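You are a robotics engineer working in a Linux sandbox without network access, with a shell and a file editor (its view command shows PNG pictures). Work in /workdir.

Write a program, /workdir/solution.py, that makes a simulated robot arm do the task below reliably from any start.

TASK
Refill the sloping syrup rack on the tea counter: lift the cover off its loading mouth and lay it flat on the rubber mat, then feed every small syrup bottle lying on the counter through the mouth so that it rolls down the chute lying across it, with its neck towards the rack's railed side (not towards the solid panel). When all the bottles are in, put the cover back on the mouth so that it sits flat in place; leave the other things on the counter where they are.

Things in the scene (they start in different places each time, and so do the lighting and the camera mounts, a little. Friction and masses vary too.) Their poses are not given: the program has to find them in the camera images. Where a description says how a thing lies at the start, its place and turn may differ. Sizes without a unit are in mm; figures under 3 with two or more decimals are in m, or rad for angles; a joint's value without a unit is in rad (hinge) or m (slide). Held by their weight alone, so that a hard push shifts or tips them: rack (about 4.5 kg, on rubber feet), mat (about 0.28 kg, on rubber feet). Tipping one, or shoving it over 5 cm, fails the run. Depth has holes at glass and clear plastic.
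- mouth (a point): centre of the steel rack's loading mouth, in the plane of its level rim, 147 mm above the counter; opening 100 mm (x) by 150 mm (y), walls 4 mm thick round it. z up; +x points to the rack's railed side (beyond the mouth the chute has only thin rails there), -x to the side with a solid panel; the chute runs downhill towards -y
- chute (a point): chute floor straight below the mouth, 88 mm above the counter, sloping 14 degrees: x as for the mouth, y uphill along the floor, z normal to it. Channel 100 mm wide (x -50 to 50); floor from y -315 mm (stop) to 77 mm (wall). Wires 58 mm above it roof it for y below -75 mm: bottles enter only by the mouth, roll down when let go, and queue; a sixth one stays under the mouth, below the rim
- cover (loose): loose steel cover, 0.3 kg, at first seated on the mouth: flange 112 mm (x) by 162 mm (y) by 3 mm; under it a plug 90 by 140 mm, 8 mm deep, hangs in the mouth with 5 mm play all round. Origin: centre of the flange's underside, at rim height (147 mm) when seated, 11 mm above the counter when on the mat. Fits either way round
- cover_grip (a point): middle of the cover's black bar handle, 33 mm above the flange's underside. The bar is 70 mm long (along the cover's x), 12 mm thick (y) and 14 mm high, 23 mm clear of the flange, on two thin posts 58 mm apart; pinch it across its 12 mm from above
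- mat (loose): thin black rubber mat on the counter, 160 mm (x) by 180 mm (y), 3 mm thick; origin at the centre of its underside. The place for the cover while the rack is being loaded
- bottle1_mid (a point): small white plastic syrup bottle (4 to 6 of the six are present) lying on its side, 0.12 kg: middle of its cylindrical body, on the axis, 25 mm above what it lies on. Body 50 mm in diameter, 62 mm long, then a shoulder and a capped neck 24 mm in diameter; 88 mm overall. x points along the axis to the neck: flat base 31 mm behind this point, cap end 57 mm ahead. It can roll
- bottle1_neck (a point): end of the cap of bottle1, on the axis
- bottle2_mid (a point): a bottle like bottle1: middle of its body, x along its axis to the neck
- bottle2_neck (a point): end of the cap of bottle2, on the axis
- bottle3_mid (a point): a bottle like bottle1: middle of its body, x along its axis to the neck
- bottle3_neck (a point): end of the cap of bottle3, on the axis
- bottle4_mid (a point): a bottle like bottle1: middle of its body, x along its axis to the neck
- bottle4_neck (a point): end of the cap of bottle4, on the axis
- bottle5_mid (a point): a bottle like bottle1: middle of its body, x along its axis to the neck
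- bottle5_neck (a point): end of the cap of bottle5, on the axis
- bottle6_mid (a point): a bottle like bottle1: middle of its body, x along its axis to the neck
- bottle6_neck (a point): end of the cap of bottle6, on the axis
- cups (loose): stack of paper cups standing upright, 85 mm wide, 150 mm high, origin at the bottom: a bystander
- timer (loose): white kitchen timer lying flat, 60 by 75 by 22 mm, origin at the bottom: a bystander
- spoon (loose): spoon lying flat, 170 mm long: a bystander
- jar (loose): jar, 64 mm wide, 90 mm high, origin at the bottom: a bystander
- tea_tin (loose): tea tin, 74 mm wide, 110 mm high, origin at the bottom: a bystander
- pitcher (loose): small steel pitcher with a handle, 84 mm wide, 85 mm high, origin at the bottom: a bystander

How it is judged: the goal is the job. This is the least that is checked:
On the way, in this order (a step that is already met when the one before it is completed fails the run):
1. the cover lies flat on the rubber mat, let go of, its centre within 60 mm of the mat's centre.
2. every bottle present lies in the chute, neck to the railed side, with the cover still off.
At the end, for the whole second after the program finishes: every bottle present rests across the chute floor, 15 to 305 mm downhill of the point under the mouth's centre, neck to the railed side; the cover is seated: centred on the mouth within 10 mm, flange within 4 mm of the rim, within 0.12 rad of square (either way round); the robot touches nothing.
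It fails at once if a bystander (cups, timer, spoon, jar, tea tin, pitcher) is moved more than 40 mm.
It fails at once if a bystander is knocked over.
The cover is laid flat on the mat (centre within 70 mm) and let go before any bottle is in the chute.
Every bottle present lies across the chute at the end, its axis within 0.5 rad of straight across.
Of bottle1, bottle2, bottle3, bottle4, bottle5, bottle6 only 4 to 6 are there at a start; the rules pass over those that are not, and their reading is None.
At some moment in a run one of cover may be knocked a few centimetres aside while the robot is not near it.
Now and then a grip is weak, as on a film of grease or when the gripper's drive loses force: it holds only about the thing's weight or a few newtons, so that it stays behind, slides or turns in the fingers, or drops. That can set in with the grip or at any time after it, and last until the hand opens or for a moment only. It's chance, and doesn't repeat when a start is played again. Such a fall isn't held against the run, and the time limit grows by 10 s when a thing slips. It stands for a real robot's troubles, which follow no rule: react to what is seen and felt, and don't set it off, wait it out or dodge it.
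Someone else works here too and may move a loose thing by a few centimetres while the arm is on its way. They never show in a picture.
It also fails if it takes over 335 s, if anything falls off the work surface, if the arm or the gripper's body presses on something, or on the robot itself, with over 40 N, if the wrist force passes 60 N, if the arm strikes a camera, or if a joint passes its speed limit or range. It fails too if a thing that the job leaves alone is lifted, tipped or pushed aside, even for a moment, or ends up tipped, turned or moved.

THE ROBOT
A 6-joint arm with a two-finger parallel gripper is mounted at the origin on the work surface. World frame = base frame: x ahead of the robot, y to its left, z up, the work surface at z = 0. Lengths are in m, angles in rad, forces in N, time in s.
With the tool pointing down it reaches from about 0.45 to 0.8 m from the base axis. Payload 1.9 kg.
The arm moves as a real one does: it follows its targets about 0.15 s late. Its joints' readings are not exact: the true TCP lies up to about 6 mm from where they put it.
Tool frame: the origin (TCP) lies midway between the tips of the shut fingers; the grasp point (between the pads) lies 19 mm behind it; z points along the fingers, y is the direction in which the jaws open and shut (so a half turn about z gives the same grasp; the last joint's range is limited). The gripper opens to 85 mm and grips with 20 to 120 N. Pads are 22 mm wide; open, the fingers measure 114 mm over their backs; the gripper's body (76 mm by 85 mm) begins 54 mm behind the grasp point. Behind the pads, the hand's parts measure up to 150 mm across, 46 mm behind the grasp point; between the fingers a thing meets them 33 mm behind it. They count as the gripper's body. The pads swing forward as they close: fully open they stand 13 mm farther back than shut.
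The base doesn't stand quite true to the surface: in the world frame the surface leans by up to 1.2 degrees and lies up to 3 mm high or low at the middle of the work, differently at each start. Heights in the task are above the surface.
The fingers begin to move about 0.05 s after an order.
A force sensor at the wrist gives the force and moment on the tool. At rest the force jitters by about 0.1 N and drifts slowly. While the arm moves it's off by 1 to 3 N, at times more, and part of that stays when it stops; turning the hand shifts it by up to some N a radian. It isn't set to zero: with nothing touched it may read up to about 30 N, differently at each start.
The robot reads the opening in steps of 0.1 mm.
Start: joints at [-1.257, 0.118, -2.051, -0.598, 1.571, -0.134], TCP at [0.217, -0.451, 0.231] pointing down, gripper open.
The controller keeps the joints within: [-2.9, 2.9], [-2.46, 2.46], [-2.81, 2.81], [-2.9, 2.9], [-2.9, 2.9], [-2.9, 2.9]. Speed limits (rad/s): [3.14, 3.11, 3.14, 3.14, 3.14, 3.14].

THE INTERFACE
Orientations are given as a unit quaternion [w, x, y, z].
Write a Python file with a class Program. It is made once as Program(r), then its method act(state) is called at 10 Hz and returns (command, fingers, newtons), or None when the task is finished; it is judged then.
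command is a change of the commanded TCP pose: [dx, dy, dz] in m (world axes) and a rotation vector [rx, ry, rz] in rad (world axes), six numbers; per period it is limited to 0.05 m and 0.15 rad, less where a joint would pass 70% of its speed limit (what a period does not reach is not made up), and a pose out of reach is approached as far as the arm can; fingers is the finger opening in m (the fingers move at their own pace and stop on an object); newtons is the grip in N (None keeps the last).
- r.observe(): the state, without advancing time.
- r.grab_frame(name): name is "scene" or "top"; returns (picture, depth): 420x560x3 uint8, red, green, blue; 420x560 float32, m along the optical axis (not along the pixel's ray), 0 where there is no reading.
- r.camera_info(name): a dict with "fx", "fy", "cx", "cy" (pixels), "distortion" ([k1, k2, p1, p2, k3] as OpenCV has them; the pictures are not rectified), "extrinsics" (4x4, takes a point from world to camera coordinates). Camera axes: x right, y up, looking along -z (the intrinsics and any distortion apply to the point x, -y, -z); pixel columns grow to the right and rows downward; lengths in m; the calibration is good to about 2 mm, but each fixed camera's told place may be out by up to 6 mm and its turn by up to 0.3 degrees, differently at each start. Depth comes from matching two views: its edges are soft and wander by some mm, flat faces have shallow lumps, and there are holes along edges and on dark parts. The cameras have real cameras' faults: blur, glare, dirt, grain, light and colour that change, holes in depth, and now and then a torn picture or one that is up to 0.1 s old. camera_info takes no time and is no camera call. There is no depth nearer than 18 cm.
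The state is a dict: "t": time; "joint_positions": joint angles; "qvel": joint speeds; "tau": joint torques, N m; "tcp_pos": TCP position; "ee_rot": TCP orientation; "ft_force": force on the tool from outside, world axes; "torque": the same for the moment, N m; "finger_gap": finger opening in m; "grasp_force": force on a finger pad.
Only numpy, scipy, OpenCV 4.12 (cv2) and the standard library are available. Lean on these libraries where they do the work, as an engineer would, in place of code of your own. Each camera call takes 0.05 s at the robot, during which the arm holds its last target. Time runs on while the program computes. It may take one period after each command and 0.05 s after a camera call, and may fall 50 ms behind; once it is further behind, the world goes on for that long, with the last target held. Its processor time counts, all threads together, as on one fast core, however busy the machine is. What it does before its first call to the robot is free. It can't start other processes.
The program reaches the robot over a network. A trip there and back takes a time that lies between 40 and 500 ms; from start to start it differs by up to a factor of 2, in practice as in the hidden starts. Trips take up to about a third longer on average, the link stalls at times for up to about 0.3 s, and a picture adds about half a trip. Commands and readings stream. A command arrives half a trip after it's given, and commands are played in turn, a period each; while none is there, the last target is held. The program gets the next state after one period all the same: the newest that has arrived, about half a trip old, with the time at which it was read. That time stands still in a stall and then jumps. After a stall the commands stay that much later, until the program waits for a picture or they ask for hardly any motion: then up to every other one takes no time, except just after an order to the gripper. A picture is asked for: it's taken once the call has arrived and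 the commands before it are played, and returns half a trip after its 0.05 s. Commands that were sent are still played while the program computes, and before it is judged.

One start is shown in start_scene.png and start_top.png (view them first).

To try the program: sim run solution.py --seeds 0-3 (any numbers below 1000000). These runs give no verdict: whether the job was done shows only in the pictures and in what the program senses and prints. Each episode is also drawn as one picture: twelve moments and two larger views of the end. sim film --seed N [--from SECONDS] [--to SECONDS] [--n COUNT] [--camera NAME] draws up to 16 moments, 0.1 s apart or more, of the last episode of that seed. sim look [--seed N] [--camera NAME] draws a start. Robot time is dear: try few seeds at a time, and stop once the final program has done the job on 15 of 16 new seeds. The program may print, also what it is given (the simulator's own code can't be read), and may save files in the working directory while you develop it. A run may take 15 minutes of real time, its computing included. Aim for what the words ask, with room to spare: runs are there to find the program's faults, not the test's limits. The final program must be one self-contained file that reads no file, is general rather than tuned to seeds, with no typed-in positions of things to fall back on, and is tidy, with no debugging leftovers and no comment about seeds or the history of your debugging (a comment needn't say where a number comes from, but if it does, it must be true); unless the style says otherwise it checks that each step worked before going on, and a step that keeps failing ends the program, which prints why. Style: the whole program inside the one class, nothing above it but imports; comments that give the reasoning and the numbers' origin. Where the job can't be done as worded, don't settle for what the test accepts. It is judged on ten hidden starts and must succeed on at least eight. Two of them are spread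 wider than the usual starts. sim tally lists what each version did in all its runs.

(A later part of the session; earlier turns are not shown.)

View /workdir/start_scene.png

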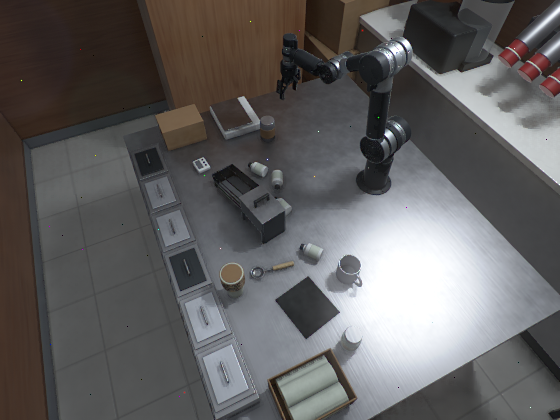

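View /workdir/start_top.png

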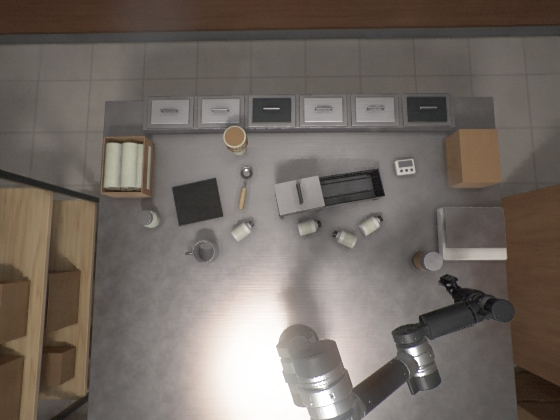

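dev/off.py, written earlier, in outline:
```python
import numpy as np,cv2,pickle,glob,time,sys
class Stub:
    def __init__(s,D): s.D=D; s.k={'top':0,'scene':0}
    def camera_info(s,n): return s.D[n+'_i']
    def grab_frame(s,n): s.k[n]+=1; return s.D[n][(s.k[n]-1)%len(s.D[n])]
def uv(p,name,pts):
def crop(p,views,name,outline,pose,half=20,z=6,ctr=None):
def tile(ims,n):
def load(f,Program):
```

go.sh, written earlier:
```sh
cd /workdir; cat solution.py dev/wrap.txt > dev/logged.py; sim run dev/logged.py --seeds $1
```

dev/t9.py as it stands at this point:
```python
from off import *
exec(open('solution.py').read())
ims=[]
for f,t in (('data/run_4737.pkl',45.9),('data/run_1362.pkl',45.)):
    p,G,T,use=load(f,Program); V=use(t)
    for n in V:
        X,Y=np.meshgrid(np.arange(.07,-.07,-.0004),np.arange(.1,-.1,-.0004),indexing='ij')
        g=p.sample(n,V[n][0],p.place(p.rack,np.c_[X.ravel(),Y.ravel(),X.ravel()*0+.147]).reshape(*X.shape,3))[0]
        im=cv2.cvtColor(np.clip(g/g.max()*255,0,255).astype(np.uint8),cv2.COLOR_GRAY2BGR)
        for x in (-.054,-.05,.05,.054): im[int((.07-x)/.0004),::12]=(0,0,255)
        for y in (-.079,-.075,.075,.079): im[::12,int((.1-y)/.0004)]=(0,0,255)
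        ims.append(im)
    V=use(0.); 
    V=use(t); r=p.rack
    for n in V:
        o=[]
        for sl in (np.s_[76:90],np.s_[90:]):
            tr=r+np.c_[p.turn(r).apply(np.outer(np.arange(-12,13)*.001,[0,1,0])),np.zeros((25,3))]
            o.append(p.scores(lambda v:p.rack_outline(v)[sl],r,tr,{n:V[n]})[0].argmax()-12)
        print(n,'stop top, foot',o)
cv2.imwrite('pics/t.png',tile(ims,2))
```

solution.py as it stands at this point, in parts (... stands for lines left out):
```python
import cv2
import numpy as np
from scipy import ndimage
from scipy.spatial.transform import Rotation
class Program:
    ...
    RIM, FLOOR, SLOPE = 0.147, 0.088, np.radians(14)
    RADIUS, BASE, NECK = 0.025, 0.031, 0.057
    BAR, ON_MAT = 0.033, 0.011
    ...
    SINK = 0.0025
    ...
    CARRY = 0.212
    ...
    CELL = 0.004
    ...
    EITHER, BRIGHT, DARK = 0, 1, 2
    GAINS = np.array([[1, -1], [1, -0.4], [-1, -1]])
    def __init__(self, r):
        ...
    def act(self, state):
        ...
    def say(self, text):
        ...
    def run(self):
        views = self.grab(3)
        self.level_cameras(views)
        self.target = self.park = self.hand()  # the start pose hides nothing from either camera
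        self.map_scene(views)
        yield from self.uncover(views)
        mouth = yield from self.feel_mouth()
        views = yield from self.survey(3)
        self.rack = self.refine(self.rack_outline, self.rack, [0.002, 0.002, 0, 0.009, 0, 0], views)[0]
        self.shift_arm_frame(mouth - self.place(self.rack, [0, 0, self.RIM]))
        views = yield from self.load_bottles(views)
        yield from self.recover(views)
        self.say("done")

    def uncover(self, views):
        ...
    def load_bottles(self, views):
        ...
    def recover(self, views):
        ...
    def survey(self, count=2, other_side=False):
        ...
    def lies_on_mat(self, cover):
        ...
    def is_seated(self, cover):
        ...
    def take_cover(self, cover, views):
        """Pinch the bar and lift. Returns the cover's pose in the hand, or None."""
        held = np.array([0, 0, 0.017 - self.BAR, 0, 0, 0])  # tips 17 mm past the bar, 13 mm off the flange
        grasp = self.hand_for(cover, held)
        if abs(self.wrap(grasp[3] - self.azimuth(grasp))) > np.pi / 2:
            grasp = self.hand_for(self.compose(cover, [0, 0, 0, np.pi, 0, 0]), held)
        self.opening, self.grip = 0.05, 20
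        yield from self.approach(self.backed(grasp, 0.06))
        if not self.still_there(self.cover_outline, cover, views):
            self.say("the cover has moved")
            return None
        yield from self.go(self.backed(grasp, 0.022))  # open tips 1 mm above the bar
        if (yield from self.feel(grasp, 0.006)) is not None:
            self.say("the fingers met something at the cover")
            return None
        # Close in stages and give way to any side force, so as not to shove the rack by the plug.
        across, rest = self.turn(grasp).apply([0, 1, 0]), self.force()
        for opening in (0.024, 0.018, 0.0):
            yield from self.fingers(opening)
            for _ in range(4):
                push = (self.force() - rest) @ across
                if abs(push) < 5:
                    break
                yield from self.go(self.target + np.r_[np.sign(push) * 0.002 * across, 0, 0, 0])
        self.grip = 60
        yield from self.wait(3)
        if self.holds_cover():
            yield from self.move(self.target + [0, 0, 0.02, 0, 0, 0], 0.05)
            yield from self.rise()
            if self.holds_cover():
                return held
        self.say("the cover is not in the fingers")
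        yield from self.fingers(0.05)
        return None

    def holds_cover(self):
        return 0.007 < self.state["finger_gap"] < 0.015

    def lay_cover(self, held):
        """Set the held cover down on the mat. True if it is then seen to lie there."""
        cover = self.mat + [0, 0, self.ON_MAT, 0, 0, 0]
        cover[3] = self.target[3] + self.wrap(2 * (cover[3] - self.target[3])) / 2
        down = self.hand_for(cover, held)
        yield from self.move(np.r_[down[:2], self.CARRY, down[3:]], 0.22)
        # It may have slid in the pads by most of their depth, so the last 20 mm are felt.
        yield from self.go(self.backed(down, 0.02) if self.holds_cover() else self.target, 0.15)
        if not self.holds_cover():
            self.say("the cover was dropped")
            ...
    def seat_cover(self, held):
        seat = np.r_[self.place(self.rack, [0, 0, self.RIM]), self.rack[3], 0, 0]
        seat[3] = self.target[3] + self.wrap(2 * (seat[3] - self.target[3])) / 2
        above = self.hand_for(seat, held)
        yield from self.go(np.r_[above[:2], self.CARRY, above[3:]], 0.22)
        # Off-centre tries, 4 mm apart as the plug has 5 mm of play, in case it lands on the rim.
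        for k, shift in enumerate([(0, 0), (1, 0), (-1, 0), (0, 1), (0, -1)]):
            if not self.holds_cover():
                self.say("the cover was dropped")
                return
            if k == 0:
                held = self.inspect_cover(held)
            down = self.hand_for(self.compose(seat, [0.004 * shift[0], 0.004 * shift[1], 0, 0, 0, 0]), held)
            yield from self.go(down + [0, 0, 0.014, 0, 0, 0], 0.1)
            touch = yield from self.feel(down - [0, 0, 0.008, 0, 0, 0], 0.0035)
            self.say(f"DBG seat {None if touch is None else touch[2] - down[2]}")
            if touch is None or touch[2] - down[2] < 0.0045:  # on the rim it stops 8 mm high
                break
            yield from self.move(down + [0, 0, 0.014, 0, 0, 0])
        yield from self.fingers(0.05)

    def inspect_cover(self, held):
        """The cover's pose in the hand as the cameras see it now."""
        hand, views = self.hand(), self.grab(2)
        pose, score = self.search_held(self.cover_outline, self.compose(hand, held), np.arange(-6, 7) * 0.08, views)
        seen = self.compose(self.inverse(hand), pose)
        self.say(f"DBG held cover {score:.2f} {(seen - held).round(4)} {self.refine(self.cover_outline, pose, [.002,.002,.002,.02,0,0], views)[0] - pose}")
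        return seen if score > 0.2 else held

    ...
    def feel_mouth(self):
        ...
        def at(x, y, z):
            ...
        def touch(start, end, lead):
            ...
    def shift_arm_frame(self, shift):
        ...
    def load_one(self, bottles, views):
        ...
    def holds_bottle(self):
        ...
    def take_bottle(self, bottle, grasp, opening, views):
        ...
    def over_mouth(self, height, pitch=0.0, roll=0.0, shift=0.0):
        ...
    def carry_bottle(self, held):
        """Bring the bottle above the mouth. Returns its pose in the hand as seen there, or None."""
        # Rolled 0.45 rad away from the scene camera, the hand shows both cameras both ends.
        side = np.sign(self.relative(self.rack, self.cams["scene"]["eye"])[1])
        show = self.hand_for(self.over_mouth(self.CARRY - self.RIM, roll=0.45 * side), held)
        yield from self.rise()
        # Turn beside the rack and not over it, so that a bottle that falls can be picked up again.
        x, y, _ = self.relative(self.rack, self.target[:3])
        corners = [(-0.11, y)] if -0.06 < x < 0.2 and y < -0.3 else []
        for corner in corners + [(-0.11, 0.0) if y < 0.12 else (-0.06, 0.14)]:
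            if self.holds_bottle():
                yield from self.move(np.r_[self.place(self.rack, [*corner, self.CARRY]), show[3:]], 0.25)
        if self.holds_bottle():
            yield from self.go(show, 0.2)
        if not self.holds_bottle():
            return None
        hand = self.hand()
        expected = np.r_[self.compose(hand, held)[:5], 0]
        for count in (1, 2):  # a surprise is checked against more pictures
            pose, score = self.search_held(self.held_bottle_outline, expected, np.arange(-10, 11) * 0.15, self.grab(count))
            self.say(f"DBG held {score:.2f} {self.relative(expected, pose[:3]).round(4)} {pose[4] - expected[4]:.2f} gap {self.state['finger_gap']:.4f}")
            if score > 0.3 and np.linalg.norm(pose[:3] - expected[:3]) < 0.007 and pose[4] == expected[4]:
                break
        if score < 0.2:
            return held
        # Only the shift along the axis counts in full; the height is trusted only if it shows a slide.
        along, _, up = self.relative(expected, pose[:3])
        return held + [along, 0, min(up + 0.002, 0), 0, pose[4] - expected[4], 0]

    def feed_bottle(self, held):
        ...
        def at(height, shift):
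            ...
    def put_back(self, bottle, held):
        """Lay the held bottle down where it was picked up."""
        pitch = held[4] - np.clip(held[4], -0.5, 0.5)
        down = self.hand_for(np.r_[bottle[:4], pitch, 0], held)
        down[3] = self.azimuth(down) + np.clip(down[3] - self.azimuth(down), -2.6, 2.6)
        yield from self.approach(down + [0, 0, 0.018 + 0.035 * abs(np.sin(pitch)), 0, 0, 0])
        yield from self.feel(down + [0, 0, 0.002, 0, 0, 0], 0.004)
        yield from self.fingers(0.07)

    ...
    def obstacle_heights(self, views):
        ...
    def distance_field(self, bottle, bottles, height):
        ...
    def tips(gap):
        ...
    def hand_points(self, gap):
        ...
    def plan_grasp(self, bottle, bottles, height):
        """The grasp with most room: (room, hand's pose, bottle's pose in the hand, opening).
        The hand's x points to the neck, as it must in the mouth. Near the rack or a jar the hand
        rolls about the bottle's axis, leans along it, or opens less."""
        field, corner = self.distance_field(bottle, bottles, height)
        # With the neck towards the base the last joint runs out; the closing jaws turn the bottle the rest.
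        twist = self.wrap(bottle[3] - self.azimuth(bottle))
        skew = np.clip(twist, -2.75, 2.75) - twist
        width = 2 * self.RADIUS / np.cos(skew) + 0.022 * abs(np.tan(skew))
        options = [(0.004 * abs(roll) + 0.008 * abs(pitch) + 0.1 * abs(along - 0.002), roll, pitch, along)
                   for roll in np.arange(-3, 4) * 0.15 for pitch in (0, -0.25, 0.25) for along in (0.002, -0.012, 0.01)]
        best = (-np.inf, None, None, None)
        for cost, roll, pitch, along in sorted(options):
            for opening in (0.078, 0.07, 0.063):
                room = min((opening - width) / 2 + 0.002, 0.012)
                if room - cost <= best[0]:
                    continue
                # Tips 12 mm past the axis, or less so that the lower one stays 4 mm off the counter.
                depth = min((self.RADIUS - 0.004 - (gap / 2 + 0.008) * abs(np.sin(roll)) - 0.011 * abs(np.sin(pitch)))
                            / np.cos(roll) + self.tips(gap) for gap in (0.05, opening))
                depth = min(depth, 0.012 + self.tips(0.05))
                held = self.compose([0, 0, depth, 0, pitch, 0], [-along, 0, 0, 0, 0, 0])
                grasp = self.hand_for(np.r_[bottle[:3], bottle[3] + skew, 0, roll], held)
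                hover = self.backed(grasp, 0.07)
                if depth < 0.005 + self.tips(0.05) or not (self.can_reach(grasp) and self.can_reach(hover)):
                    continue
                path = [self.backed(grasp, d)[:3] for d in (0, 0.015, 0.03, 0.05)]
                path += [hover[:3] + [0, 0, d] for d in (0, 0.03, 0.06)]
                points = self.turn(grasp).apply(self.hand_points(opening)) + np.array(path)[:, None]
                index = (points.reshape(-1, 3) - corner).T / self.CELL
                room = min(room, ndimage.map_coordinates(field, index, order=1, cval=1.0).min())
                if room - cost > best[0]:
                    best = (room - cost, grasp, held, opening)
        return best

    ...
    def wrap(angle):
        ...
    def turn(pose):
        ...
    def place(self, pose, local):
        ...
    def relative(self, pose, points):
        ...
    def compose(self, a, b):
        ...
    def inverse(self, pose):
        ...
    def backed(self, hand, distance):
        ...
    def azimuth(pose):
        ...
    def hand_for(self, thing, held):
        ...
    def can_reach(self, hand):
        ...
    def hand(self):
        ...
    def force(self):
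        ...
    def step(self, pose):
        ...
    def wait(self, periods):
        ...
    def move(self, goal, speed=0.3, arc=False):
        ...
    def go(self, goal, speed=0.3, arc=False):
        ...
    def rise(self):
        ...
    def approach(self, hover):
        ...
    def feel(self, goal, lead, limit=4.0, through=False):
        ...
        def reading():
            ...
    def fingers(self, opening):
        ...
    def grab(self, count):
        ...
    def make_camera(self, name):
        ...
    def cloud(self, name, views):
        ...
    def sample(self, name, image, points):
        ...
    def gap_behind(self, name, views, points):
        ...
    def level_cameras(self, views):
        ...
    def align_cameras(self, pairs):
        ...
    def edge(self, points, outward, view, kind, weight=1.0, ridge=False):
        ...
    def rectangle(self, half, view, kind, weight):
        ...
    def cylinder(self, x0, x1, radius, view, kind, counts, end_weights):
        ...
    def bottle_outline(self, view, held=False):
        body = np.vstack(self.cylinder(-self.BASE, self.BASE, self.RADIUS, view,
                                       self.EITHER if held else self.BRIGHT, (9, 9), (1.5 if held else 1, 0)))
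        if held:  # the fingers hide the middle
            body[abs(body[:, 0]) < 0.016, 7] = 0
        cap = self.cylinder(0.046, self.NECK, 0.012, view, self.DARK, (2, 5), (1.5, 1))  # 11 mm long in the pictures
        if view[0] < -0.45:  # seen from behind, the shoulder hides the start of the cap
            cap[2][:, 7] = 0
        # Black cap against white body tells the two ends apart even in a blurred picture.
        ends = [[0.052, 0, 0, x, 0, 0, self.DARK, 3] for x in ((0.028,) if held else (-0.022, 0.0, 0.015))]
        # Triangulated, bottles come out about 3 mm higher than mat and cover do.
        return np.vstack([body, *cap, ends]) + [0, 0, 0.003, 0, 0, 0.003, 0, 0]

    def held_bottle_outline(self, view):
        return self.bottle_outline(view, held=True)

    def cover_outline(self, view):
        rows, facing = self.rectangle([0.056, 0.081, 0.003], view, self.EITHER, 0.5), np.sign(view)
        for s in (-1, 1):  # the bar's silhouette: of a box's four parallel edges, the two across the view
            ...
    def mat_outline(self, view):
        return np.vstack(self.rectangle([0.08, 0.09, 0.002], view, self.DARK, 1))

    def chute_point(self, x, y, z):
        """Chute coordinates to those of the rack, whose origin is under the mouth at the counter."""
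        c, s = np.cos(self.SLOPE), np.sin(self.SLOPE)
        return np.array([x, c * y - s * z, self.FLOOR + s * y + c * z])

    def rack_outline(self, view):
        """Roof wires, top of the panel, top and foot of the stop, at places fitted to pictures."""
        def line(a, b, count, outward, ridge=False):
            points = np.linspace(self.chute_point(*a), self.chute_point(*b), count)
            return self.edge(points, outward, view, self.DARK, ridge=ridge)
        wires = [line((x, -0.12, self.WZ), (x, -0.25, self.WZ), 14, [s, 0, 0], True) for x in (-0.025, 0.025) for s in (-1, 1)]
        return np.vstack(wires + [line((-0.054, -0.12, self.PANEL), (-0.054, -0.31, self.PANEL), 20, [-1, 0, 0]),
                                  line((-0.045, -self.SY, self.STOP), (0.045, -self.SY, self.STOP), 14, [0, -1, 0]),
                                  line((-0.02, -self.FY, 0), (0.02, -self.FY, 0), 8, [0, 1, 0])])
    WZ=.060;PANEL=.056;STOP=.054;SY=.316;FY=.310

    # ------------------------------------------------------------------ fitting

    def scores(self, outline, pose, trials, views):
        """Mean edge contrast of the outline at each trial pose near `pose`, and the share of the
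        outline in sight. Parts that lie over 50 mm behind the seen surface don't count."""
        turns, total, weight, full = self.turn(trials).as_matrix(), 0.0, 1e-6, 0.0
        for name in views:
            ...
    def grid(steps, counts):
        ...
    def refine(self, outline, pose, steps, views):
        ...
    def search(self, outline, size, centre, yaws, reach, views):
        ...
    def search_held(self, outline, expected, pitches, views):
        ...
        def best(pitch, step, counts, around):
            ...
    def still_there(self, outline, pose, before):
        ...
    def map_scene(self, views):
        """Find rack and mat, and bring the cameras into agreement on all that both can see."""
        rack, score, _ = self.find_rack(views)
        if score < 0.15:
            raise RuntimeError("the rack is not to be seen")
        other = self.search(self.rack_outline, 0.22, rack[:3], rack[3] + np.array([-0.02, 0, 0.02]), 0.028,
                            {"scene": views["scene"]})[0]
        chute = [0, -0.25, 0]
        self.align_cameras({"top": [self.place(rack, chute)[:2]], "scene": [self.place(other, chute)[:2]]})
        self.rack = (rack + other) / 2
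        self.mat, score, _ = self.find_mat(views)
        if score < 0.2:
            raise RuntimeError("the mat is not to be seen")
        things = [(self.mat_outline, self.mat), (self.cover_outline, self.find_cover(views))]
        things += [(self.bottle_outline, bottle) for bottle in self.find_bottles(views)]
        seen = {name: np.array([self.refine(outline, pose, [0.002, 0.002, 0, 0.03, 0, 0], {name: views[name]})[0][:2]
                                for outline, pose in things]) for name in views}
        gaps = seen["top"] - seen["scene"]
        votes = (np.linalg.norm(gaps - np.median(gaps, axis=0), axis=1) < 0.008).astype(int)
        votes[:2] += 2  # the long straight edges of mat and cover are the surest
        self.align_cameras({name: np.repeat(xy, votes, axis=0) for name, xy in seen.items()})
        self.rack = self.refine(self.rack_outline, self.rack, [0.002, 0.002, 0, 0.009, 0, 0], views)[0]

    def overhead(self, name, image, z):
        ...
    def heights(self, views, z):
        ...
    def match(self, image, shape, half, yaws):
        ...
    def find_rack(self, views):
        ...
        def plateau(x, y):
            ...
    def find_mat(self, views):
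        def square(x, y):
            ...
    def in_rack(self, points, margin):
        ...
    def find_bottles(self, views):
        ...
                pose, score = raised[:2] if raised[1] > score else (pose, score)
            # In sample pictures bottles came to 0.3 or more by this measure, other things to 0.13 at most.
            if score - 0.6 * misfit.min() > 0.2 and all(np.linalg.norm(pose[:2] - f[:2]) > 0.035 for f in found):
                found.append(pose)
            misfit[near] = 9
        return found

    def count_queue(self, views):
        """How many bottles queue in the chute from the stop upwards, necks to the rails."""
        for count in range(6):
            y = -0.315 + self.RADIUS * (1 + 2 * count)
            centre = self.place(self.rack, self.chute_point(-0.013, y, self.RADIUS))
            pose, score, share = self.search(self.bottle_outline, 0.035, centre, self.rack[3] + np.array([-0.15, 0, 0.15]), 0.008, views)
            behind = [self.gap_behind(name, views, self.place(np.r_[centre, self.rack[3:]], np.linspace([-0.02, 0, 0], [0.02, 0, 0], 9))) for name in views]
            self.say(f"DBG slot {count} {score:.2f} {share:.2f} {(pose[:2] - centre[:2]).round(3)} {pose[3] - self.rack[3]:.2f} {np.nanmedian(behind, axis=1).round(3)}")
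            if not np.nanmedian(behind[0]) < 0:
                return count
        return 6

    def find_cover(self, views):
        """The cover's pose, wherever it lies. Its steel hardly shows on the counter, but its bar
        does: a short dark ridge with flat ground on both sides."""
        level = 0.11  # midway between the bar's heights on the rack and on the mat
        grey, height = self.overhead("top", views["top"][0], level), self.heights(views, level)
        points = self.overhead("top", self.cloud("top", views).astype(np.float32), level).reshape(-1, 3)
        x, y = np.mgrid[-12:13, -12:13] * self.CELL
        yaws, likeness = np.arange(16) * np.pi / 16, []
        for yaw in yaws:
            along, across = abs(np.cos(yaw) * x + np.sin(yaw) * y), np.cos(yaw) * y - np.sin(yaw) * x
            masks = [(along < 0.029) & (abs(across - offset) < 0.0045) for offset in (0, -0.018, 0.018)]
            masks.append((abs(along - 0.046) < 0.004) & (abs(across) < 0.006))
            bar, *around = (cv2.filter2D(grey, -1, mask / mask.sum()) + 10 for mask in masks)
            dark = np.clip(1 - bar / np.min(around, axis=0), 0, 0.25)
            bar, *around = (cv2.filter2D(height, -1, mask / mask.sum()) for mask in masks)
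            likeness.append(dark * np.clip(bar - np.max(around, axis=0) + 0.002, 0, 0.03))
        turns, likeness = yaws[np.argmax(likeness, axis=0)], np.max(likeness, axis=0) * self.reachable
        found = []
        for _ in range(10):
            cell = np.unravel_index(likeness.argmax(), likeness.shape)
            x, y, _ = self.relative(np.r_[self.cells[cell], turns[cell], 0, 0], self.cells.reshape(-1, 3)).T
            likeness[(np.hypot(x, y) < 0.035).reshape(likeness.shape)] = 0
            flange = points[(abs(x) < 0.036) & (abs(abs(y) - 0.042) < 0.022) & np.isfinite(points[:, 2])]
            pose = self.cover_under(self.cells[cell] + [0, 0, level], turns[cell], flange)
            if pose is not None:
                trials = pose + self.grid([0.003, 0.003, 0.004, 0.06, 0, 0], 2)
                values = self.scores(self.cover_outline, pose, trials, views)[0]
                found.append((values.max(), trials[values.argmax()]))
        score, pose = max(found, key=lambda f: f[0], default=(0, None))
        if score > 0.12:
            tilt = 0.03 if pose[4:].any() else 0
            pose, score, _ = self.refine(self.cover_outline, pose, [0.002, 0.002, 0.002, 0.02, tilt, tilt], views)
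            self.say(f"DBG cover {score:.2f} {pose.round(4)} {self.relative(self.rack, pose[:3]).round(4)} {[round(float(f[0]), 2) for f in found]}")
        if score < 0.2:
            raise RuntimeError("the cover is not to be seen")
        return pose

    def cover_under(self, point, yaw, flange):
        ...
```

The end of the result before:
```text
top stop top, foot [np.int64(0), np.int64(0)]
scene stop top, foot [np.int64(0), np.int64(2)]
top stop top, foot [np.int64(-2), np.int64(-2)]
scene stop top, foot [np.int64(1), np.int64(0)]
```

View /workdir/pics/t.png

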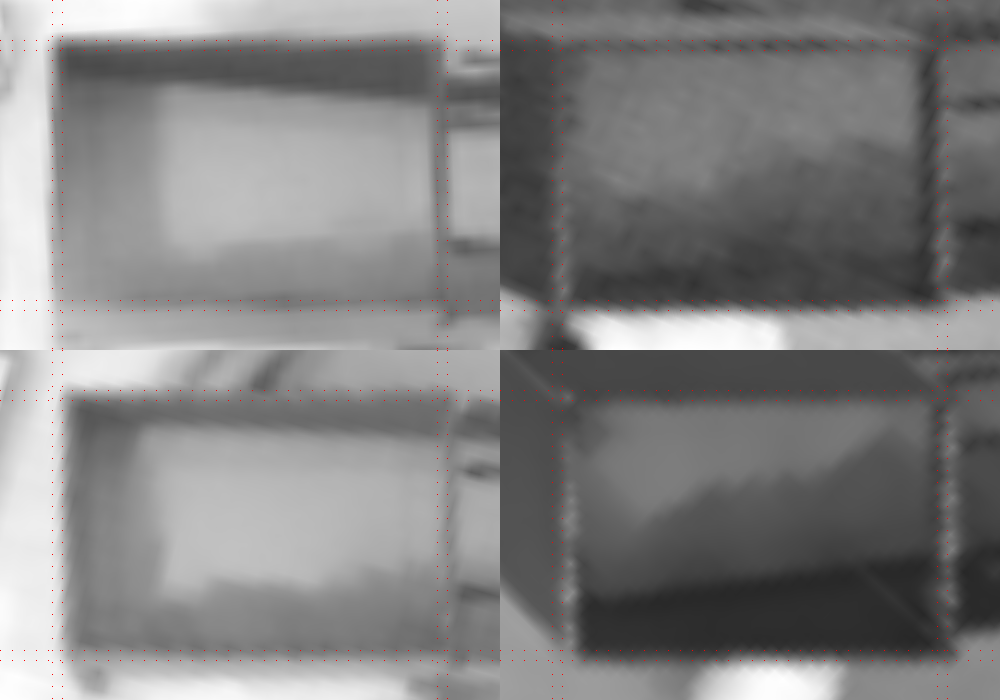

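```bash
cd /workdir; python3 - <<'E'
s=open('solution.py').read()
def rep(a,b):
    global s
    assert s.count(a)==1,(a,s.count(a)); s=s.replace(a,b)
a=s.index('    def rack_outline(');b=s.index('    # ------------------------------------------------------------------ fitting')
s=s[:a]+'''    def chute_line(self, view, start, end, count, outward, ridge=False):
        points = np.linspace(self.chute_point(*start), self.chute_point(*end), count)
        return self.edge(points, outward, view, self.DARK, ridge=ridge)

    def chute_outline(self, view):
        """The two roof wires and the panel's top edge. Sizes the task doesn't give were fitted to pictures."""
        rows = [self.chute_line(view, (x, -0.12, 0.059), (x, -0.25, 0.059), 14, [s, 0, 0], ridge=True)
                for x in (-0.025, 0.025) for s in (-1, 1)]
        return rows + [self.chute_line(view, (-0.054, -0.12, 0.055), (-0.054, -0.31, 0.055), 20, [-1, 0, 0])]

    def rack_outline(self, view):
        """What shows with the cover on: the chute, and the top and foot of its stop."""
        return np.vstack(self.chute_outline(view) + [
            self.chute_line(view, (-0.045, -0.316, 0.054), (0.045, -0.316, 0.054), 14, [0, -1, 0]),
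            self.chute_line(view, (-0.02, -0.31, 0), (0.02, -0.31, 0), 8, [0, 1, 0])])

    def open_rack_outline(self, view):
        """The chute and the mouth's rim. The stop is left out: pictures are warped by some mm over its distance."""
        rows = self.chute_outline(view)
        for outward, along, half, length in (([1, 0, 0], [0, 1, 0], 0.052, 0.065), ([0, 1, 0], [1, 0, 0], 0.077, 0.042)):
            for out in (np.array(outward), -np.array(outward)):
                line = np.linspace(-length, length, 12)[:, None] * along + half * out + [0, 0, self.RIM]
                if abs(out @ view) > 0.3 and outward[1]:  # seen from the side, an end's rim is a bright line
                    rows += [self.edge(line, s * out, view, self.BRIGHT, ridge=True) for s in (-1, 1)]
                elif out[1] >= 0 and out @ view < 0.15:  # the dark wall against the counter
                    rows.append(self.edge(line + 0.0015 * out, out, view, self.DARK))
        return np.vstack(rows)

'''+s[b:]
rep('''        self.rack = self.refine(self.rack_outline, self.rack, [0.002, 0.002, 0, 0.009, 0, 0], views)[0]
        self.shift_arm''','''        was = self.rack  # DBG
        self.rack = self.search(self.open_rack_outline, 0.22, self.rack[:3], self.rack[3] + np.array([-0.01, 0, 0.01]),
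                                0.008, views)[0]
        self.say(f"DBG open rack {self.relative(was, self.rack[:3]).round(4)} {self.rack[3] - was[3]:.3f}")
        self.shift_arm''')
a=s.index('        # Off-centre tries');b=s.index('    def inspect_cover')
s=s[:a]+'''        if self.holds_cover():
            held = self.inspect_cover(held)
        # With its plug on the rim the cover stops 8 mm high. Then it is tried 4 mm to each side,
        # as the plug has 5 mm of play; if it drops no deeper there, it is left in the middle.
        enough = 0.0055
        for k, (x, y) in enumerate([(0, 0), (0.004, 0), (-0.004, 0), (0, 0.004), (0, -0.004), (0, 0)]):
            down = self.hand_for(self.compose(seat, [x, y, 0, 0, 0, 0]), held)
            yield from self.go(down + [0, 0, 0.014, 0, 0, 0], 0.1)
            if not self.holds_cover():
                self.say("the cover was dropped")
                return
            touch = yield from self.feel(down - [0, 0, 0.008, 0, 0, 0], 0.0035, 5.0)
            self.say(f"DBG seat {None if touch is None else touch[2] - down[2]}")
            if touch is None or touch[2] - down[2] < enough or k == 5:
                break
            enough = touch[2] - down[2] - 0.003 if k == 0 else enough
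            yield from self.move(down + [0, 0, 0.014, 0, 0, 0])
        yield from self.fingers(0.05)

'''+s[b:]
rep('''        return seen if score > 0.2 else held
''','''        # The height is seen to 3 mm or so, less well than it is known unless the cover has slid.
        seen[2] = min(seen[2] + 0.002, held[2])
        return seen if score > 0.2 else held
''')
rep("0.012 + self.tips(0.05))","0.015 + self.tips(0.05))"); rep("# Tips 12 mm past","# Tips 15 mm past")
rep("np.arange(-10, 11) * 0.15, self.grab(count))","pitches, self.grab(count))")
rep("        for count in (1, 2):  # a surprise","        pitches = np.r_[np.arange(-10, 11) * 0.15, np.pi]  # the last is a bottle held the wrong way round\n        for count in (1, 2):  # a surprise")
rep('''        pitch = held[4] - np.clip(held[4], -0.5, 0.5)
''','''        held = np.r_[held[:4], self.wrap(2 * held[4]) / 2, 0]  # which end is which doesn't matter here
        pitch = held[4] - np.clip(held[4], -0.5, 0.5)
''')
a=s.index('    def count_queue(');b=s.index('    def find_cover(')
s=s[:a]+'''    def count_queue(self, views):
        """How many bottles queue in the chute without a gap, from the stop upwards."""
        for count in range(6):
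            # Along a bottle's axis the top camera sees a surface 25 mm nearer, or else the floor 25 mm farther.
            y = -0.312 + self.RADIUS * (1 + 2 * count)
            axis = self.place(self.rack, [self.chute_point(x, y, self.RADIUS) for x in np.linspace(-0.033, 0.007, 11)])
            self.say(f"DBG slot {count} {np.nanmedian(self.gap_behind('top', views, axis)):.3f}") if count > 3 else 0
            behind = self.gap_behind("top", views, axis)
            if (behind < 0).sum() <= (behind > 0).sum():
                return count
        return 6

'''+s[b:]
open('solution.py','w').write(s)
E
cat > dev/t9.py <<'E'
from off import *
exec(open('solution.py').read())
for f,t,t2 in (('data/run_4737.pkl',45.9,173.8),('data/run_1362.pkl',45.,0)):
    p,G,T,use=load(f,Program); V=use(t); r=p.rack
    for W in (V,{'top':V['top']},{'scene':V['scene']}):
        q=p.search(p.open_rack_outline,.22,r[:3],r[3]+np.array([-.01,0,.01]),.008,W); print(p.relative(r,q[0][:3])*1000,q[0][3]-r[3],q[1])
E
python3 dev/t9.py; sh dev/go.sh 2-5 > dev/out.txt; grep -v "DBG there\|DBG plan 0.012\|feed True\|DBG slot" dev/out.txt | cut -c1-200
```

```text
[ 0.7735 -0.7259  0.    ] -0.005636363636363641 0.37049631235740194
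[0.7059 0.7726 0.    ] -0.003545454545454546 0.3703333624706503
[ 0.5553 -1.2162  0.    ] -0.0068181818181818205 0.3785513883829047
[-0.3335 -3.8018  0.    ] 0.0 0.38063746925720904
[-0.0834 -4.6477  0.    ] -0.002272727272727315 0.38261012095602276
[-1.6154 -3.6933  0.    ] 0.010000000000000009 0.3834298533045359
seed 2: ran (203.63 s, 8.32 s of it while the program computed)
  peaks (forces smoothed over 0.04 s; joint_speed as a share of its limit): {'wrist_N': 23.23, 'joint_speed': 0.51}; upsets: ['mat was moved 19 mm at 15.2 s', 'cover knocked at 42.6 s']
  printed:
       0.0 s  log /workdir/data/run_354.pkl
       0.0 s  DBG cover 0.39 [ 0.5213 -0.0123  0.1449 -0.03    0.      0.    ] [ 0.002  -0.0037  0.1474] [0.38, 0.19]
       0.0 s  DBG cover 0.39 [ 0.5209 -0.0123  0.1446 -0.045   0.      0.    ] [ 0.0018 -0.0038  0.1471] [0.38, 0.19]
      21.1 s  DBG laid 0.49 0.28 [ 0.0015  0.003   0.     -0.0083  0.      0.    ]
      27.9 s  DBG cover 0.57 [0.5818 0.4281 0.0122 2.7715 0.     0.    ] [0.0572 0.4374 0.0147] [0.55, 0.22, 0.17]
      45.8 s  DBG mouth -0.0021 -0.0067 -0.0029
      48.8 s  DBG open rack [ 0.0003 -0.0048  0.    ] -0.003
      48.8 s  0 in the chute, 5 on the counter
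      66.9 s  DBG held 0.47 [ 0.0018 -0.      0.    ] 0.00 gap 0.0484
      76.7 s  1 in the chute, 4 on the counter
      92.5 s  DBG held 0.45 [0.0012 0.     0.0018] 0.00 gap 0.0484
     102.7 s  2 in the chute, 3 on the counter
     116.2 s  DBG held 0.47 [0.0006 0.     0.0012] 0.00 gap 0.0484
     126.3 s  3 in the chute, 2 on the counter
     141.3 s  DBG held 0.44 [-0.0018 -0.      0.    ] 0.00 gap 0.0484
     151.5 s  4 in the chute, 1 on the counter
     151.5 s  DBG plan 0.0102 [ 0.423  0.091  0.016  0.684  0.    -0.45 ] [-0.002  0.     0.01   0.     0.     0.   ] 0.07
     166.9 s  DBG held 0.44 [-0.0012  0.      0.003 ] 0.00 gap 0.0482
     176.7 s  5 in the chute, 0 on the counter
     176.7 s  DBG cover 0.52 [0.6272 0.3981 0.0117 2.7739 0.     0.    ] [0.1012 0.4131 0.0142] [0.5]
     192.5 s  DBG held cover 0.33 [ 0.0006  0.      0.0012  0.      0.     -0.    ] [0.00076 0.002   0.00224 0.02    0.      0.     ]
     196.9 s  DBG seat 0.003118356497881225
     200.2 s  DBG cover 0.38 [ 0.5196 -0.0153  0.1422 -0.0124  0.      0.    ] [ 0.0002 -0.0021  0.1447] [0.36]
     200.2 s  done
seed 3: stopped at 267.91 s: the program stopped with an error, or used up its computing time (267.91 s, 9.29 s of it while the program computed)
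  peaks (forces smoothed over 0.04 s; joint_speed as a share of its limit): {'wrist_N': 19.45, 'joint_speed': 0.53}; upsets: ['mat was moved 25 mm at 15.4 s', 'cover knocked at 35.1 s']
  printed:
    Traceback (most recent call last):
      File "/workdir/dev/logged.py", line 1093, in act
        c = _P.act(self, state)
      File "/workdir/dev/logged.py", line 46, in act
        return next(self.steps, None)
      File "/workdir/dev/logged.py", line 70, in run
        yield from self.recover(views)
      File "/workdir/dev/logged.py", line 115, in recover
        views = yield from self.survey(3)
                ^^^^^^^^^^^^^^^^^^^^^^^^^
      File "/workdir/dev/logged.py", line 123, in survey
        return self.grab(count)
               ~~~~~~~~~^^^^^^^
      File "/workdir/dev/logged.py", line 1088, in grab
        _pk.dump(('grab', self.state, count, {n: (a.astype(np.float16), b.astype(np.float16) if count == 1 else b) for n, (a, b) in v.items()},
        ~~~~~~~~^^^^^^^^^^^^^^^^^^^^^^^^^^^^^^^^^^^^^^^^^^^^^^^^^^^^^^^^^^^^^^^^^^^^^^^^^^^^^^^^^^^^^^^^^^^^^^^^^^^^^^^^^^^^^^^^^^^^^^^^^^^^^^^
    OSError: [Errno 27] File too large
       0.0 s  log /workdir/data/run_4302.pkl
       0.0 s  DBG cover 0.44 [0.6879 0.0963 0.1443 0.1389 0.     0.    ] [-0.0016 -0.0018  0.1468] [0.43]
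       0.0 s  DBG cover 0.44 [0.6882 0.096  0.1437 0.1387 0.     0.    ] [-0.0011 -0.0018  0.1462] [0.43]
      22.8 s  DBG laid 0.51 0.32 [ 0.004  -0.002   0.      0.0043  0.      0.    ]
      42.6 s  DBG mouth -0.0034 0.0022 -0.0034
      46.2 s  DBG open rack [-0.0007 -0.0027  0.    ] 0.001
      46.2 s  0 in the chute, 6 on the counter
      46.2 s  DBG plan 0.0114 [ 0.418  0.135  0.007 -0.852  0.     0.15 ] [-0.002  0.     0.018  0.     0.     0.   ] 0.078
      63.9 s  DBG held 0.38 [ 0.0006 -0.      0.0006] 0.00 gap 0.0486
      75.2 s  1 in the chute, 5 on the counter
      91.9 s  DBG held 0.37 [ 0.0006 -0.      0.0006] 0.00 gap 0.0484
     103.6 s  2 in the chute, 4 on the counter
     120.1 s  DBG held 0.40 [-0.0036  0.     -0.    ] 0.00 gap 0.0484
     132.8 s  3 in the chute, 3 on the counter
     147.1 s  DBG held 0.36 [ 0.     -0.      0.0024] 0.00 gap 0.0484
     157.9 s  4 in the chute, 2 on the counter
     174.2 s  DBG held 0.34 [ 0.0036  0.     -0.0042] 3.14 gap 0.0484
     174.2 s  DBG held 0.34 [ 0.0036  0.     -0.0048] 3.14 gap 0.0484
     174.2 s  the bottle has shifted too far in the fingers
     185.7 s  4 in the chute, 2 on the counter
     202.7 s  DBG held 0.34 [0.0018 0.     0.003 ] 0.00 gap 0.0484
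     213.6 s  5 in the chute, 1 on the counter
     229.2 s  DBG held 0.37 [ 0.0012 -0.     -0.0006] 0.00 gap 0.0484
     241.3 s  6 in the chute, 0 on the counter
     241.3 s  DBG cover 0.49 [0.452  0.3546 0.0097 0.1789 0.     0.    ] [-0.1929  0.2934  0.0122] [0.47]
     256.5 s  DBG held cover 0.38 [-0.0018  0.      0.0018  0.      0.     -0.    ] [0.      0.001   0.00298 0.0024  0.      0.     ]
     261.9 s  DBG seat -0.0018753413925533535
seed 4: ran (219.32 s, 7.07 s of it while the program computed)
  peaks (forces smoothed over 0.04 s; joint_speed as a share of its limit): {'wrist_N': 27.01, 'joint_speed': 0.51}
  printed:
       0.0 s  log /workdir/data/run_10708.pkl
       0.0 s  DBG cover 0.45 [ 0.62    0.0065  0.1442 -0.04    0.      0.    ] [ 0.001  -0.0012  0.1467] [0.44, 0.23]
       0.0 s  DBG cover 0.45 [ 0.6201  0.0065  0.1438 -0.03    0.      0.    ] [ 0.0012 -0.0015  0.1463] [0.43, 0.23]
      16.9 s  the cover was dropped
      20.3 s  DBG cover 0.46 [6.1740e-01 1.7000e-03 1.4440e-01 3.1202e+00 0.0000e+00 0.0000e+00] [-0.0015 -0.0063  0.1469] [0.42]
      42.4 s  DBG laid 0.42 0.60 [ 0.0025 -0.0007  0.      0.0083  0.      0.    ]
      61.7 s  DBG mouth 0.0021 -0.0003 0.0007
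      65.0 s  DBG open rack [-0.0014 -0.0038  0.    ] 0.006
      65.0 s  0 in the chute, 4 on the counter
      82.6 s  DBG held 0.44 [-0.0006  0.     -0.0006] 0.00 gap 0.0484
      94.5 s  1 in the chute, 3 on the counter
      94.5 s  DBG plan 0.0114 [ 0.487  0.087  0.007  1.761  0.    -0.15 ] [-0.002  0.     0.018  0.     0.     0.   ] 0.078
     115.3 s  DBG held 0.45 [ 0.0006  0.     -0.0012] 0.00 gap 0.0486
     127.1 s  2 in the chute, 2 on the counter
     143.8 s  DBG held 0.48 [ 0.003  -0.     -0.0036] 0.00 gap 0.0484
     156.2 s  3 in the chute, 1 on the counter
     175.5 s  DBG held 0.51 [ 0.0042  0.     -0.0042] 0.00 gap 0.0483
     187.4 s  4 in the chute, 0 on the counter
     187.4 s  DBG cover 0.59 [0.4744 0.286  0.0085 0.0026 0.     0.    ] [-0.1458  0.2804  0.011 ] [0.58]
     204.5 s  DBG held cover 0.35 [ 0.0006 -0.      0.0036 -0.      0.     -0.    ] [-0.00024 -0.00174 -0.00222 -0.0224   0.       0.     ]
     211.2 s  DBG seat -0.001222365137235476
     215.0 s  DBG cover 0.44 [ 0.6167  0.003   0.1443 -0.01    0.      0.    ] [-0.0008 -0.0013  0.1468] [0.43]
     215.0 s  done
seed 5: ran (201.04 s, 6.0 s of it while the program computed)
  peaks (forces smoothed over 0.04 s; joint_speed as a share of its limit): {'wrist_N': 22.53, 'joint_speed': 0.54}; upsets: ['cover knocked at 26.7 s']
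  printed:
       0.0 s  log /workdir/data/run_2094.pkl
       0.0 s  DBG cover 0.48 [0.6979 0.1134 0.1464 0.0239 0.     0.    ] [-0.0021 -0.0012  0.1489] [0.45]
       0.0 s  DBG cover 0.48 [0.6982 0.1128 0.1434 0.0237 0.     0.    ] [-0.0024 -0.0029  0.1459] [0.45]
      25.0 s  DBG laid 0.46 0.55 [ 0.0025 -0.0015  0.     -0.0083  0.      0.    ]
      47.2 s  DBG mouth -0.0050 0.0019 -0.0040
      52.6 s  DBG open rack [-0.0016 -0.0014  0.    ] 0.006
      52.6 s  0 in the chute, 4 on the counter
      69.5 s  DBG held 0.36 [-0.0012 -0.      0.0012] 0.00 gap 0.0484
      80.8 s  1 in the chute, 3 on the counter
      97.7 s  DBG held 0.34 [-0.      0.     -0.0006] 0.00 gap 0.0485
     109.2 s  2 in the chute, 2 on the counter
     126.9 s  DBG held 0.36 [0.0048 0.     0.0012] 0.00 gap 0.0484
     138.6 s  3 in the chute, 1 on the counter
     154.0 s  DBG held 0.36 [-0.0042  0.      0.0078] 0.30 gap 0.0484
     154.0 s  DBG held 0.38 [-0.0042  0.     -0.0018] 0.00 gap 0.0484
     167.5 s  4 in the chute, 0 on the counter
     167.5 s  DBG cover 0.44 [0.544  0.4462 0.0106 2.9576 0.     0.    ] [-0.1366  0.3399  0.0131] [0.44]
     185.3 s  DBG held cover 0.42 [-0.0006  0.      0.0006 -0.      0.      0.    ] [-0.00074 -0.002   -0.0055   0.0024   0.       0.     ]
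     191.1 s  DBG seat -4.362772667326764e-06
     196.9 s  DBG cover 0.46 [0.6998 0.1136 0.1415 0.0698 0.     0.    ] [ 0.0009 -0.0007  0.144 ] [0.45]
     196.9 s  done
seed 2 drawn, picture: /workdir/pics/film_16_2.png
seed 3 drawn, picture: /workdir/pics/film_16_3.png
seed 4 drawn, picture: /workdir/pics/film_16_4.png
seed 5 drawn, picture: /workdir/pics/film_16_5.png
4 run
```

```bash
cd /workdir; grep "DBG there\|DBG slot" dev/out.txt | awk '{printf "%s ", $0; if(NR%2==0) print ""}' | tr -s ' '; sed -n '/157.9/,/202.7/p' dev/out.txt | head -20; cat > dev/t9.py <<'E'
from off import *
exec(open('solution.py').read())
ims=[]
p,G,T,use=load('data/run_4302.pkl',Program)
for t in (157.9,185.7):
    V=use(t); bs=p.find_bottles(V); print(bs)
    for b in bs: ims+=[crop(p,V,n,p.bottle_outline,b,25,5) for n in V]
for t in (63.9,120.1,147.1,174.2,202.7):
    V=use(t); e=np.r_[p.compose(p.hand(),[-.002,0,.018,0,0,0])[:5],0]
    print([round(p.search_held(p.held_bottle_outline,e,[a],V)[1],2) for a in (0,np.pi)])
    ims+=[crop(p,V,n,p.held_bottle_outline,e,25,5) for n in V]
cv2.imwrite('pics/t.png',tile(ims,6))
E
python3 dev/t9.py
```

View /workdir/pics/t.png

```text
 6.6 s DBG there 0.35 0.40 0.65 [0.0008 0.0008 0.0114] 55.3 s DBG there 0.54 0.59 0.89 [-0.0003 -0.0008 -0. ] 
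 82.7 s DBG there 0.54 0.54 0.92 [-0.0003 -0.0002 0.0072] 106.9 s DBG there 0.47 0.53 0.83 [-0.0003 -0.0005 0.0114] 
 132.2 s DBG there 0.47 0.51 0.61 [-0.001 0. 0.0225] 151.5 s DBG slot 4 0.016 
 156.6 s DBG there 0.47 0.49 0.97 [-0.0007 -0.0003 -0.0186] 176.7 s DBG slot 4 -0.025 
 176.7 s DBG slot 5 0.029 184.1 s DBG there 0.39 0.52 0.79 [-0.0003 0. -0.0003] 
 7.9 s DBG there 0.44 0.46 0.63 [0.001 0. 0.0225] 52.8 s DBG there 0.50 0.54 0.79 [ 0.001 0.001 -0.06 ] 
 80.8 s DBG there 0.44 0.50 0.76 [0. 0.0015 0.0375] 110.2 s DBG there 0.49 0.55 0.68 [-0.0003 0.001 -0.0039] 
 137.7 s DBG there 0.52 0.55 0.64 [ 0.0002 0. -0.0153] 157.9 s DBG slot 4 0.015 
 163.4 s DBG there 0.56 0.60 0.86 [-0.0003 -0.0007 -0.0039] 185.7 s DBG slot 4 0.019 
 192.1 s DBG there 0.55 0.56 0.97 [ 0.0005 -0.0003 0.0075] 213.6 s DBG slot 4 -0.025 
 213.6 s DBG slot 5 0.026 219.2 s DBG there 0.57 0.60 0.86 [-0.0005 -0.0008 0.0075] 
 241.3 s DBG slot 4 -0.025 241.3 s DBG slot 5 -0.024 
 247.9 s DBG there 0.42 0.49 0.82 [-0.0007 -0.0005 0.0075] 7.8 s DBG there 0.40 0.45 0.65 [ 0. -0.0003 0. ] 
 25.3 s DBG there 0.39 0.45 0.67 [ 0.0005 -0.0008 0.0036] 71.2 s DBG there 0.32 0.41 0.67 [0.0008 0.0005 0.0186] 
 101.9 s DBG there 0.34 0.48 0.87 [0.001 0. 0.03 ] 132.9 s DBG there 0.43 0.52 0.85 [ 0.0005 -0.0005 0.0225] 
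 163.4 s DBG there 0.49 0.53 0.90 [-0.0008 -0.0005 -0.0078] 187.4 s DBG slot 4 0.014 
 194.7 s DBG there 0.44 0.59 0.83 [ 0. -0.0005 0.03 ] 8.4 s DBG there 0.43 0.47 0.66 [ 0.0015 -0.0003 0.06 ] 
 58.8 s DBG there 0.45 0.44 0.70 [-0.0015 0.0015 -0.0075] 86.5 s DBG there 0.27 0.40 0.76 [-0.002 -0.002 -0.03 ] 
 115.8 s DBG there 0.53 0.56 0.88 [-0.001 0.0005 -0.015 ] 143.2 s DBG there 0.48 0.50 0.89 [0.0008 0.0025 0.0297] 
 167.5 s DBG slot 4 0.015 175.8 s DBG there 0.37 0.43 0.72 [ 0.0002 -0.001 -0.0225] 
     157.9 s  DBG slot 4 0.015
     157.9 s  4 in the chute, 2 on the counter
     157.9 s  DBG plan 0.0120 [ 0.475 -0.305  0.007  0.944  0.     0.   ] [-0.002  0.     0.018  0.     0.     0.   ] 0.078
     163.4 s  DBG there 0.56 0.60 0.86 [-0.0003 -0.0007 -0.0039]
     174.2 s  DBG held 0.34 [ 0.0036  0.     -0.0042] 3.14 gap 0.0484
     174.2 s  DBG held 0.34 [ 0.0036  0.     -0.0048] 3.14 gap 0.0484
     174.2 s  the bottle has shifted too far in the fingers
     185.7 s  DBG slot 4 0.019
     185.7 s  4 in the chute, 2 on the counter
     185.7 s  DBG plan 0.0120 [ 0.407 -0.431  0.007  1.535  0.     0.   ] [-0.002  0.     0.018  0.     0.     0.   ] 0.078
     192.1 s  DBG there 0.55 0.56 0.97 [ 0.0005 -0.0003  0.0075]
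     202.7 s  DBG held 0.34 [0.0018 0.     0.003 ] 0.00 gap 0.0484
[array([ 0.4741, -0.3069,  0.025 ,  0.944 ,  0.    ,  0.    ]), array([ 0.4064, -0.4327,  0.025 ,  1.5314,  0.    ,  0.    ])]
[array([ 0.4065, -0.4328,  0.025 ,  1.5354,  0.    ,  0.    ]), array([ 0.4693, -0.3133,  0.025 ,  0.9371,  0.    ,  0.    ])]
[np.float64(0.38), np.float64(0.32)]
[np.float64(0.4), np.float64(0.35)]
[np.float64(0.36), np.float64(0.35)]
[np.float64(0.34), np.float64(0.34)]
[np.float64(0.36), np.float64(0.34)]
```

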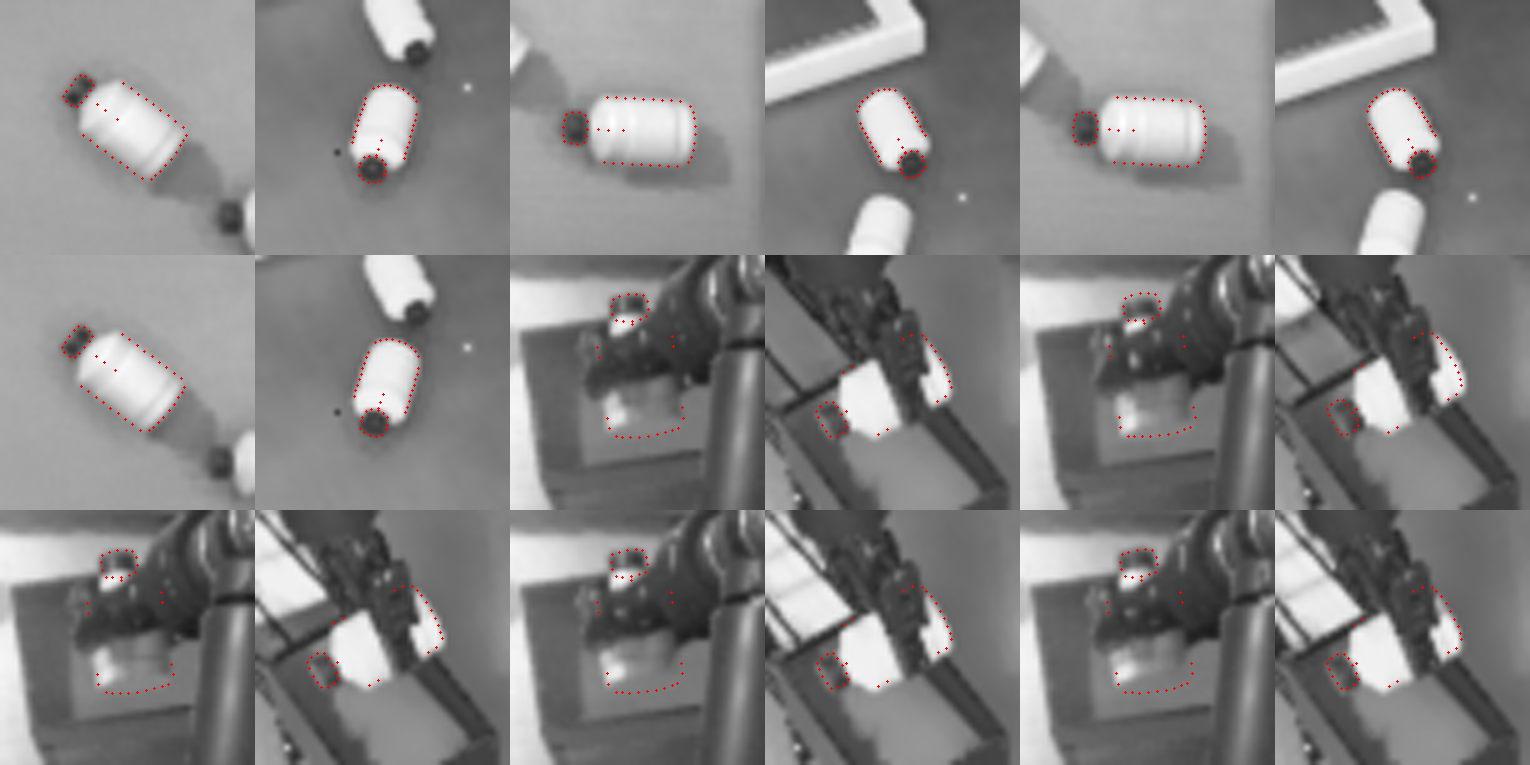

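```bash
cd /workdir; python3 - <<'E'
s=open('solution.py').read()
def rep(a,b):
    global s
    assert s.count(a)==1,(a,s.count(a)); s=s.replace(a,b)
rep('''        # Black cap against''','''        side = np.cross([1.0, 0, 0], view) / np.hypot(view[1], view[2])
        shoulder = [self.edge(np.linspace([0.033, 0, 0] + 0.023 * s * side, [self.SH, 0, 0] + 0.015 * s * side, 3),
                              [1, 0, 0], view, self.BRIGHT, self.SW * (abs(view[0]) < 0.45)) for s in (-1, 1)]
        # Black cap against''')
rep("[body, *cap, ends]","[body, *cap, *shoulder, ends]")
rep("    def held_bottle_outline","    SH=.04;SW=1\n    def held_bottle_outline")
open('solution.py','w').write(s)
E
cat > dev/t9.py <<'E'
from off import *
exec(open('solution.py').read())
H=[];S=[]
for f in sorted(glob.glob('data/run_*.pkl')):
    p,G,T,use=load(f,Program)
    for i,g in enumerate(G):
        if .044<g[1]['finger_gap']<.0495 and g[2]==1: H.append((p,use,i))
    V=use(0); p.level_cameras(V); p.map_scene(V); p.say=lambda t:0
    o=[]
    for b in p.find_bottles(V):
        a=p.search(p.bottle_outline,.035,b[:3],[b[3]],.004,V)[1]; c=p.search(p.bottle_outline,.035,b[:3],b[3]+np.arange(.6,5.8,.26),.024,V)[1]; o.append('%.2f/%.2f'%(a,c))
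    print(o)
for SH,SW in ((.04,0),(.038,1.5),(.041,1.5)):
    Program.SH=SH;Program.SW=SW; R=[]
    for p,use,i in H:
        V=use(i); h=p.hand(); e=np.r_[p.compose(h,[-.002,0,.016,0,0,0])[:3],p.rack[3],0,0]
        a=p.search_held(p.held_bottle_outline,e,[0],V); b=p.search_held(p.held_bottle_outline,e,[-.3,.3],V)[1]; c=p.search_held(p.held_bottle_outline,e,[x*s for x in (.6,.9,1.2,1.5) for s in (1,-1)],V)[1]
        # the same picture, but expecting a bottle turned by 0.6: the gain a real turn would show
        d=p.search_held(p.held_bottle_outline,e+[0,0,0,0,.6,0],[0],V)[1]; d2=p.search_held(p.held_bottle_outline,e+[0,0,0,0,-.6,0],[0],V)[1]
        R.append([a[1],a[1]-b-.03,a[1]-c-.03,a[1]-d,a[1]-d2,p.relative(e,a[0][:3])[0]*1000])
    R=np.array(R); print(SH,SW,len(R),'mean',R.mean(0),'min',R.min(0))
E
OMP_NUM_THREADS=1 python3 dev/t9.py | grep -v DBG
```

```text
['0.46/0.38', '0.42/0.38', '0.46/0.26', '0.50/0.33']
['0.46/0.32', '0.44/0.34', '0.48/0.36', '0.43/0.24']
['0.45/0.40', '0.52/0.40', '0.39/0.35', '0.47/0.32']
['0.51/0.37', '0.46/0.32', '0.56/0.34', '0.53/0.34', '0.43/0.34']
['0.53/0.40', '0.47/0.33', '0.49/0.35', '0.48/0.35', '0.55/0.36', '0.54/0.32']
['0.47/0.35', '0.31/0.28', '0.39/0.32', '0.52/0.32']
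0.04 0 28 mean [0.4225 0.0116 0.0591 0.1354 0.0854 0.0643] min [ 0.3391 -0.0404  0.0175  0.0189  0.0359 -7.8   ]
0.038 1.5 28 mean [0.4173 0.0106 0.0557 0.1293 0.0848 0.0857] min [ 0.3325 -0.0428  0.0023  0.0262  0.0398 -7.8   ]
0.041 1.5 28 mean [ 0.4183  0.0129  0.0572  0.1265  0.0879 -0.0429] min [ 0.3308 -0.0408  0.0026  0.022   0.0428 -7.8   ]
```

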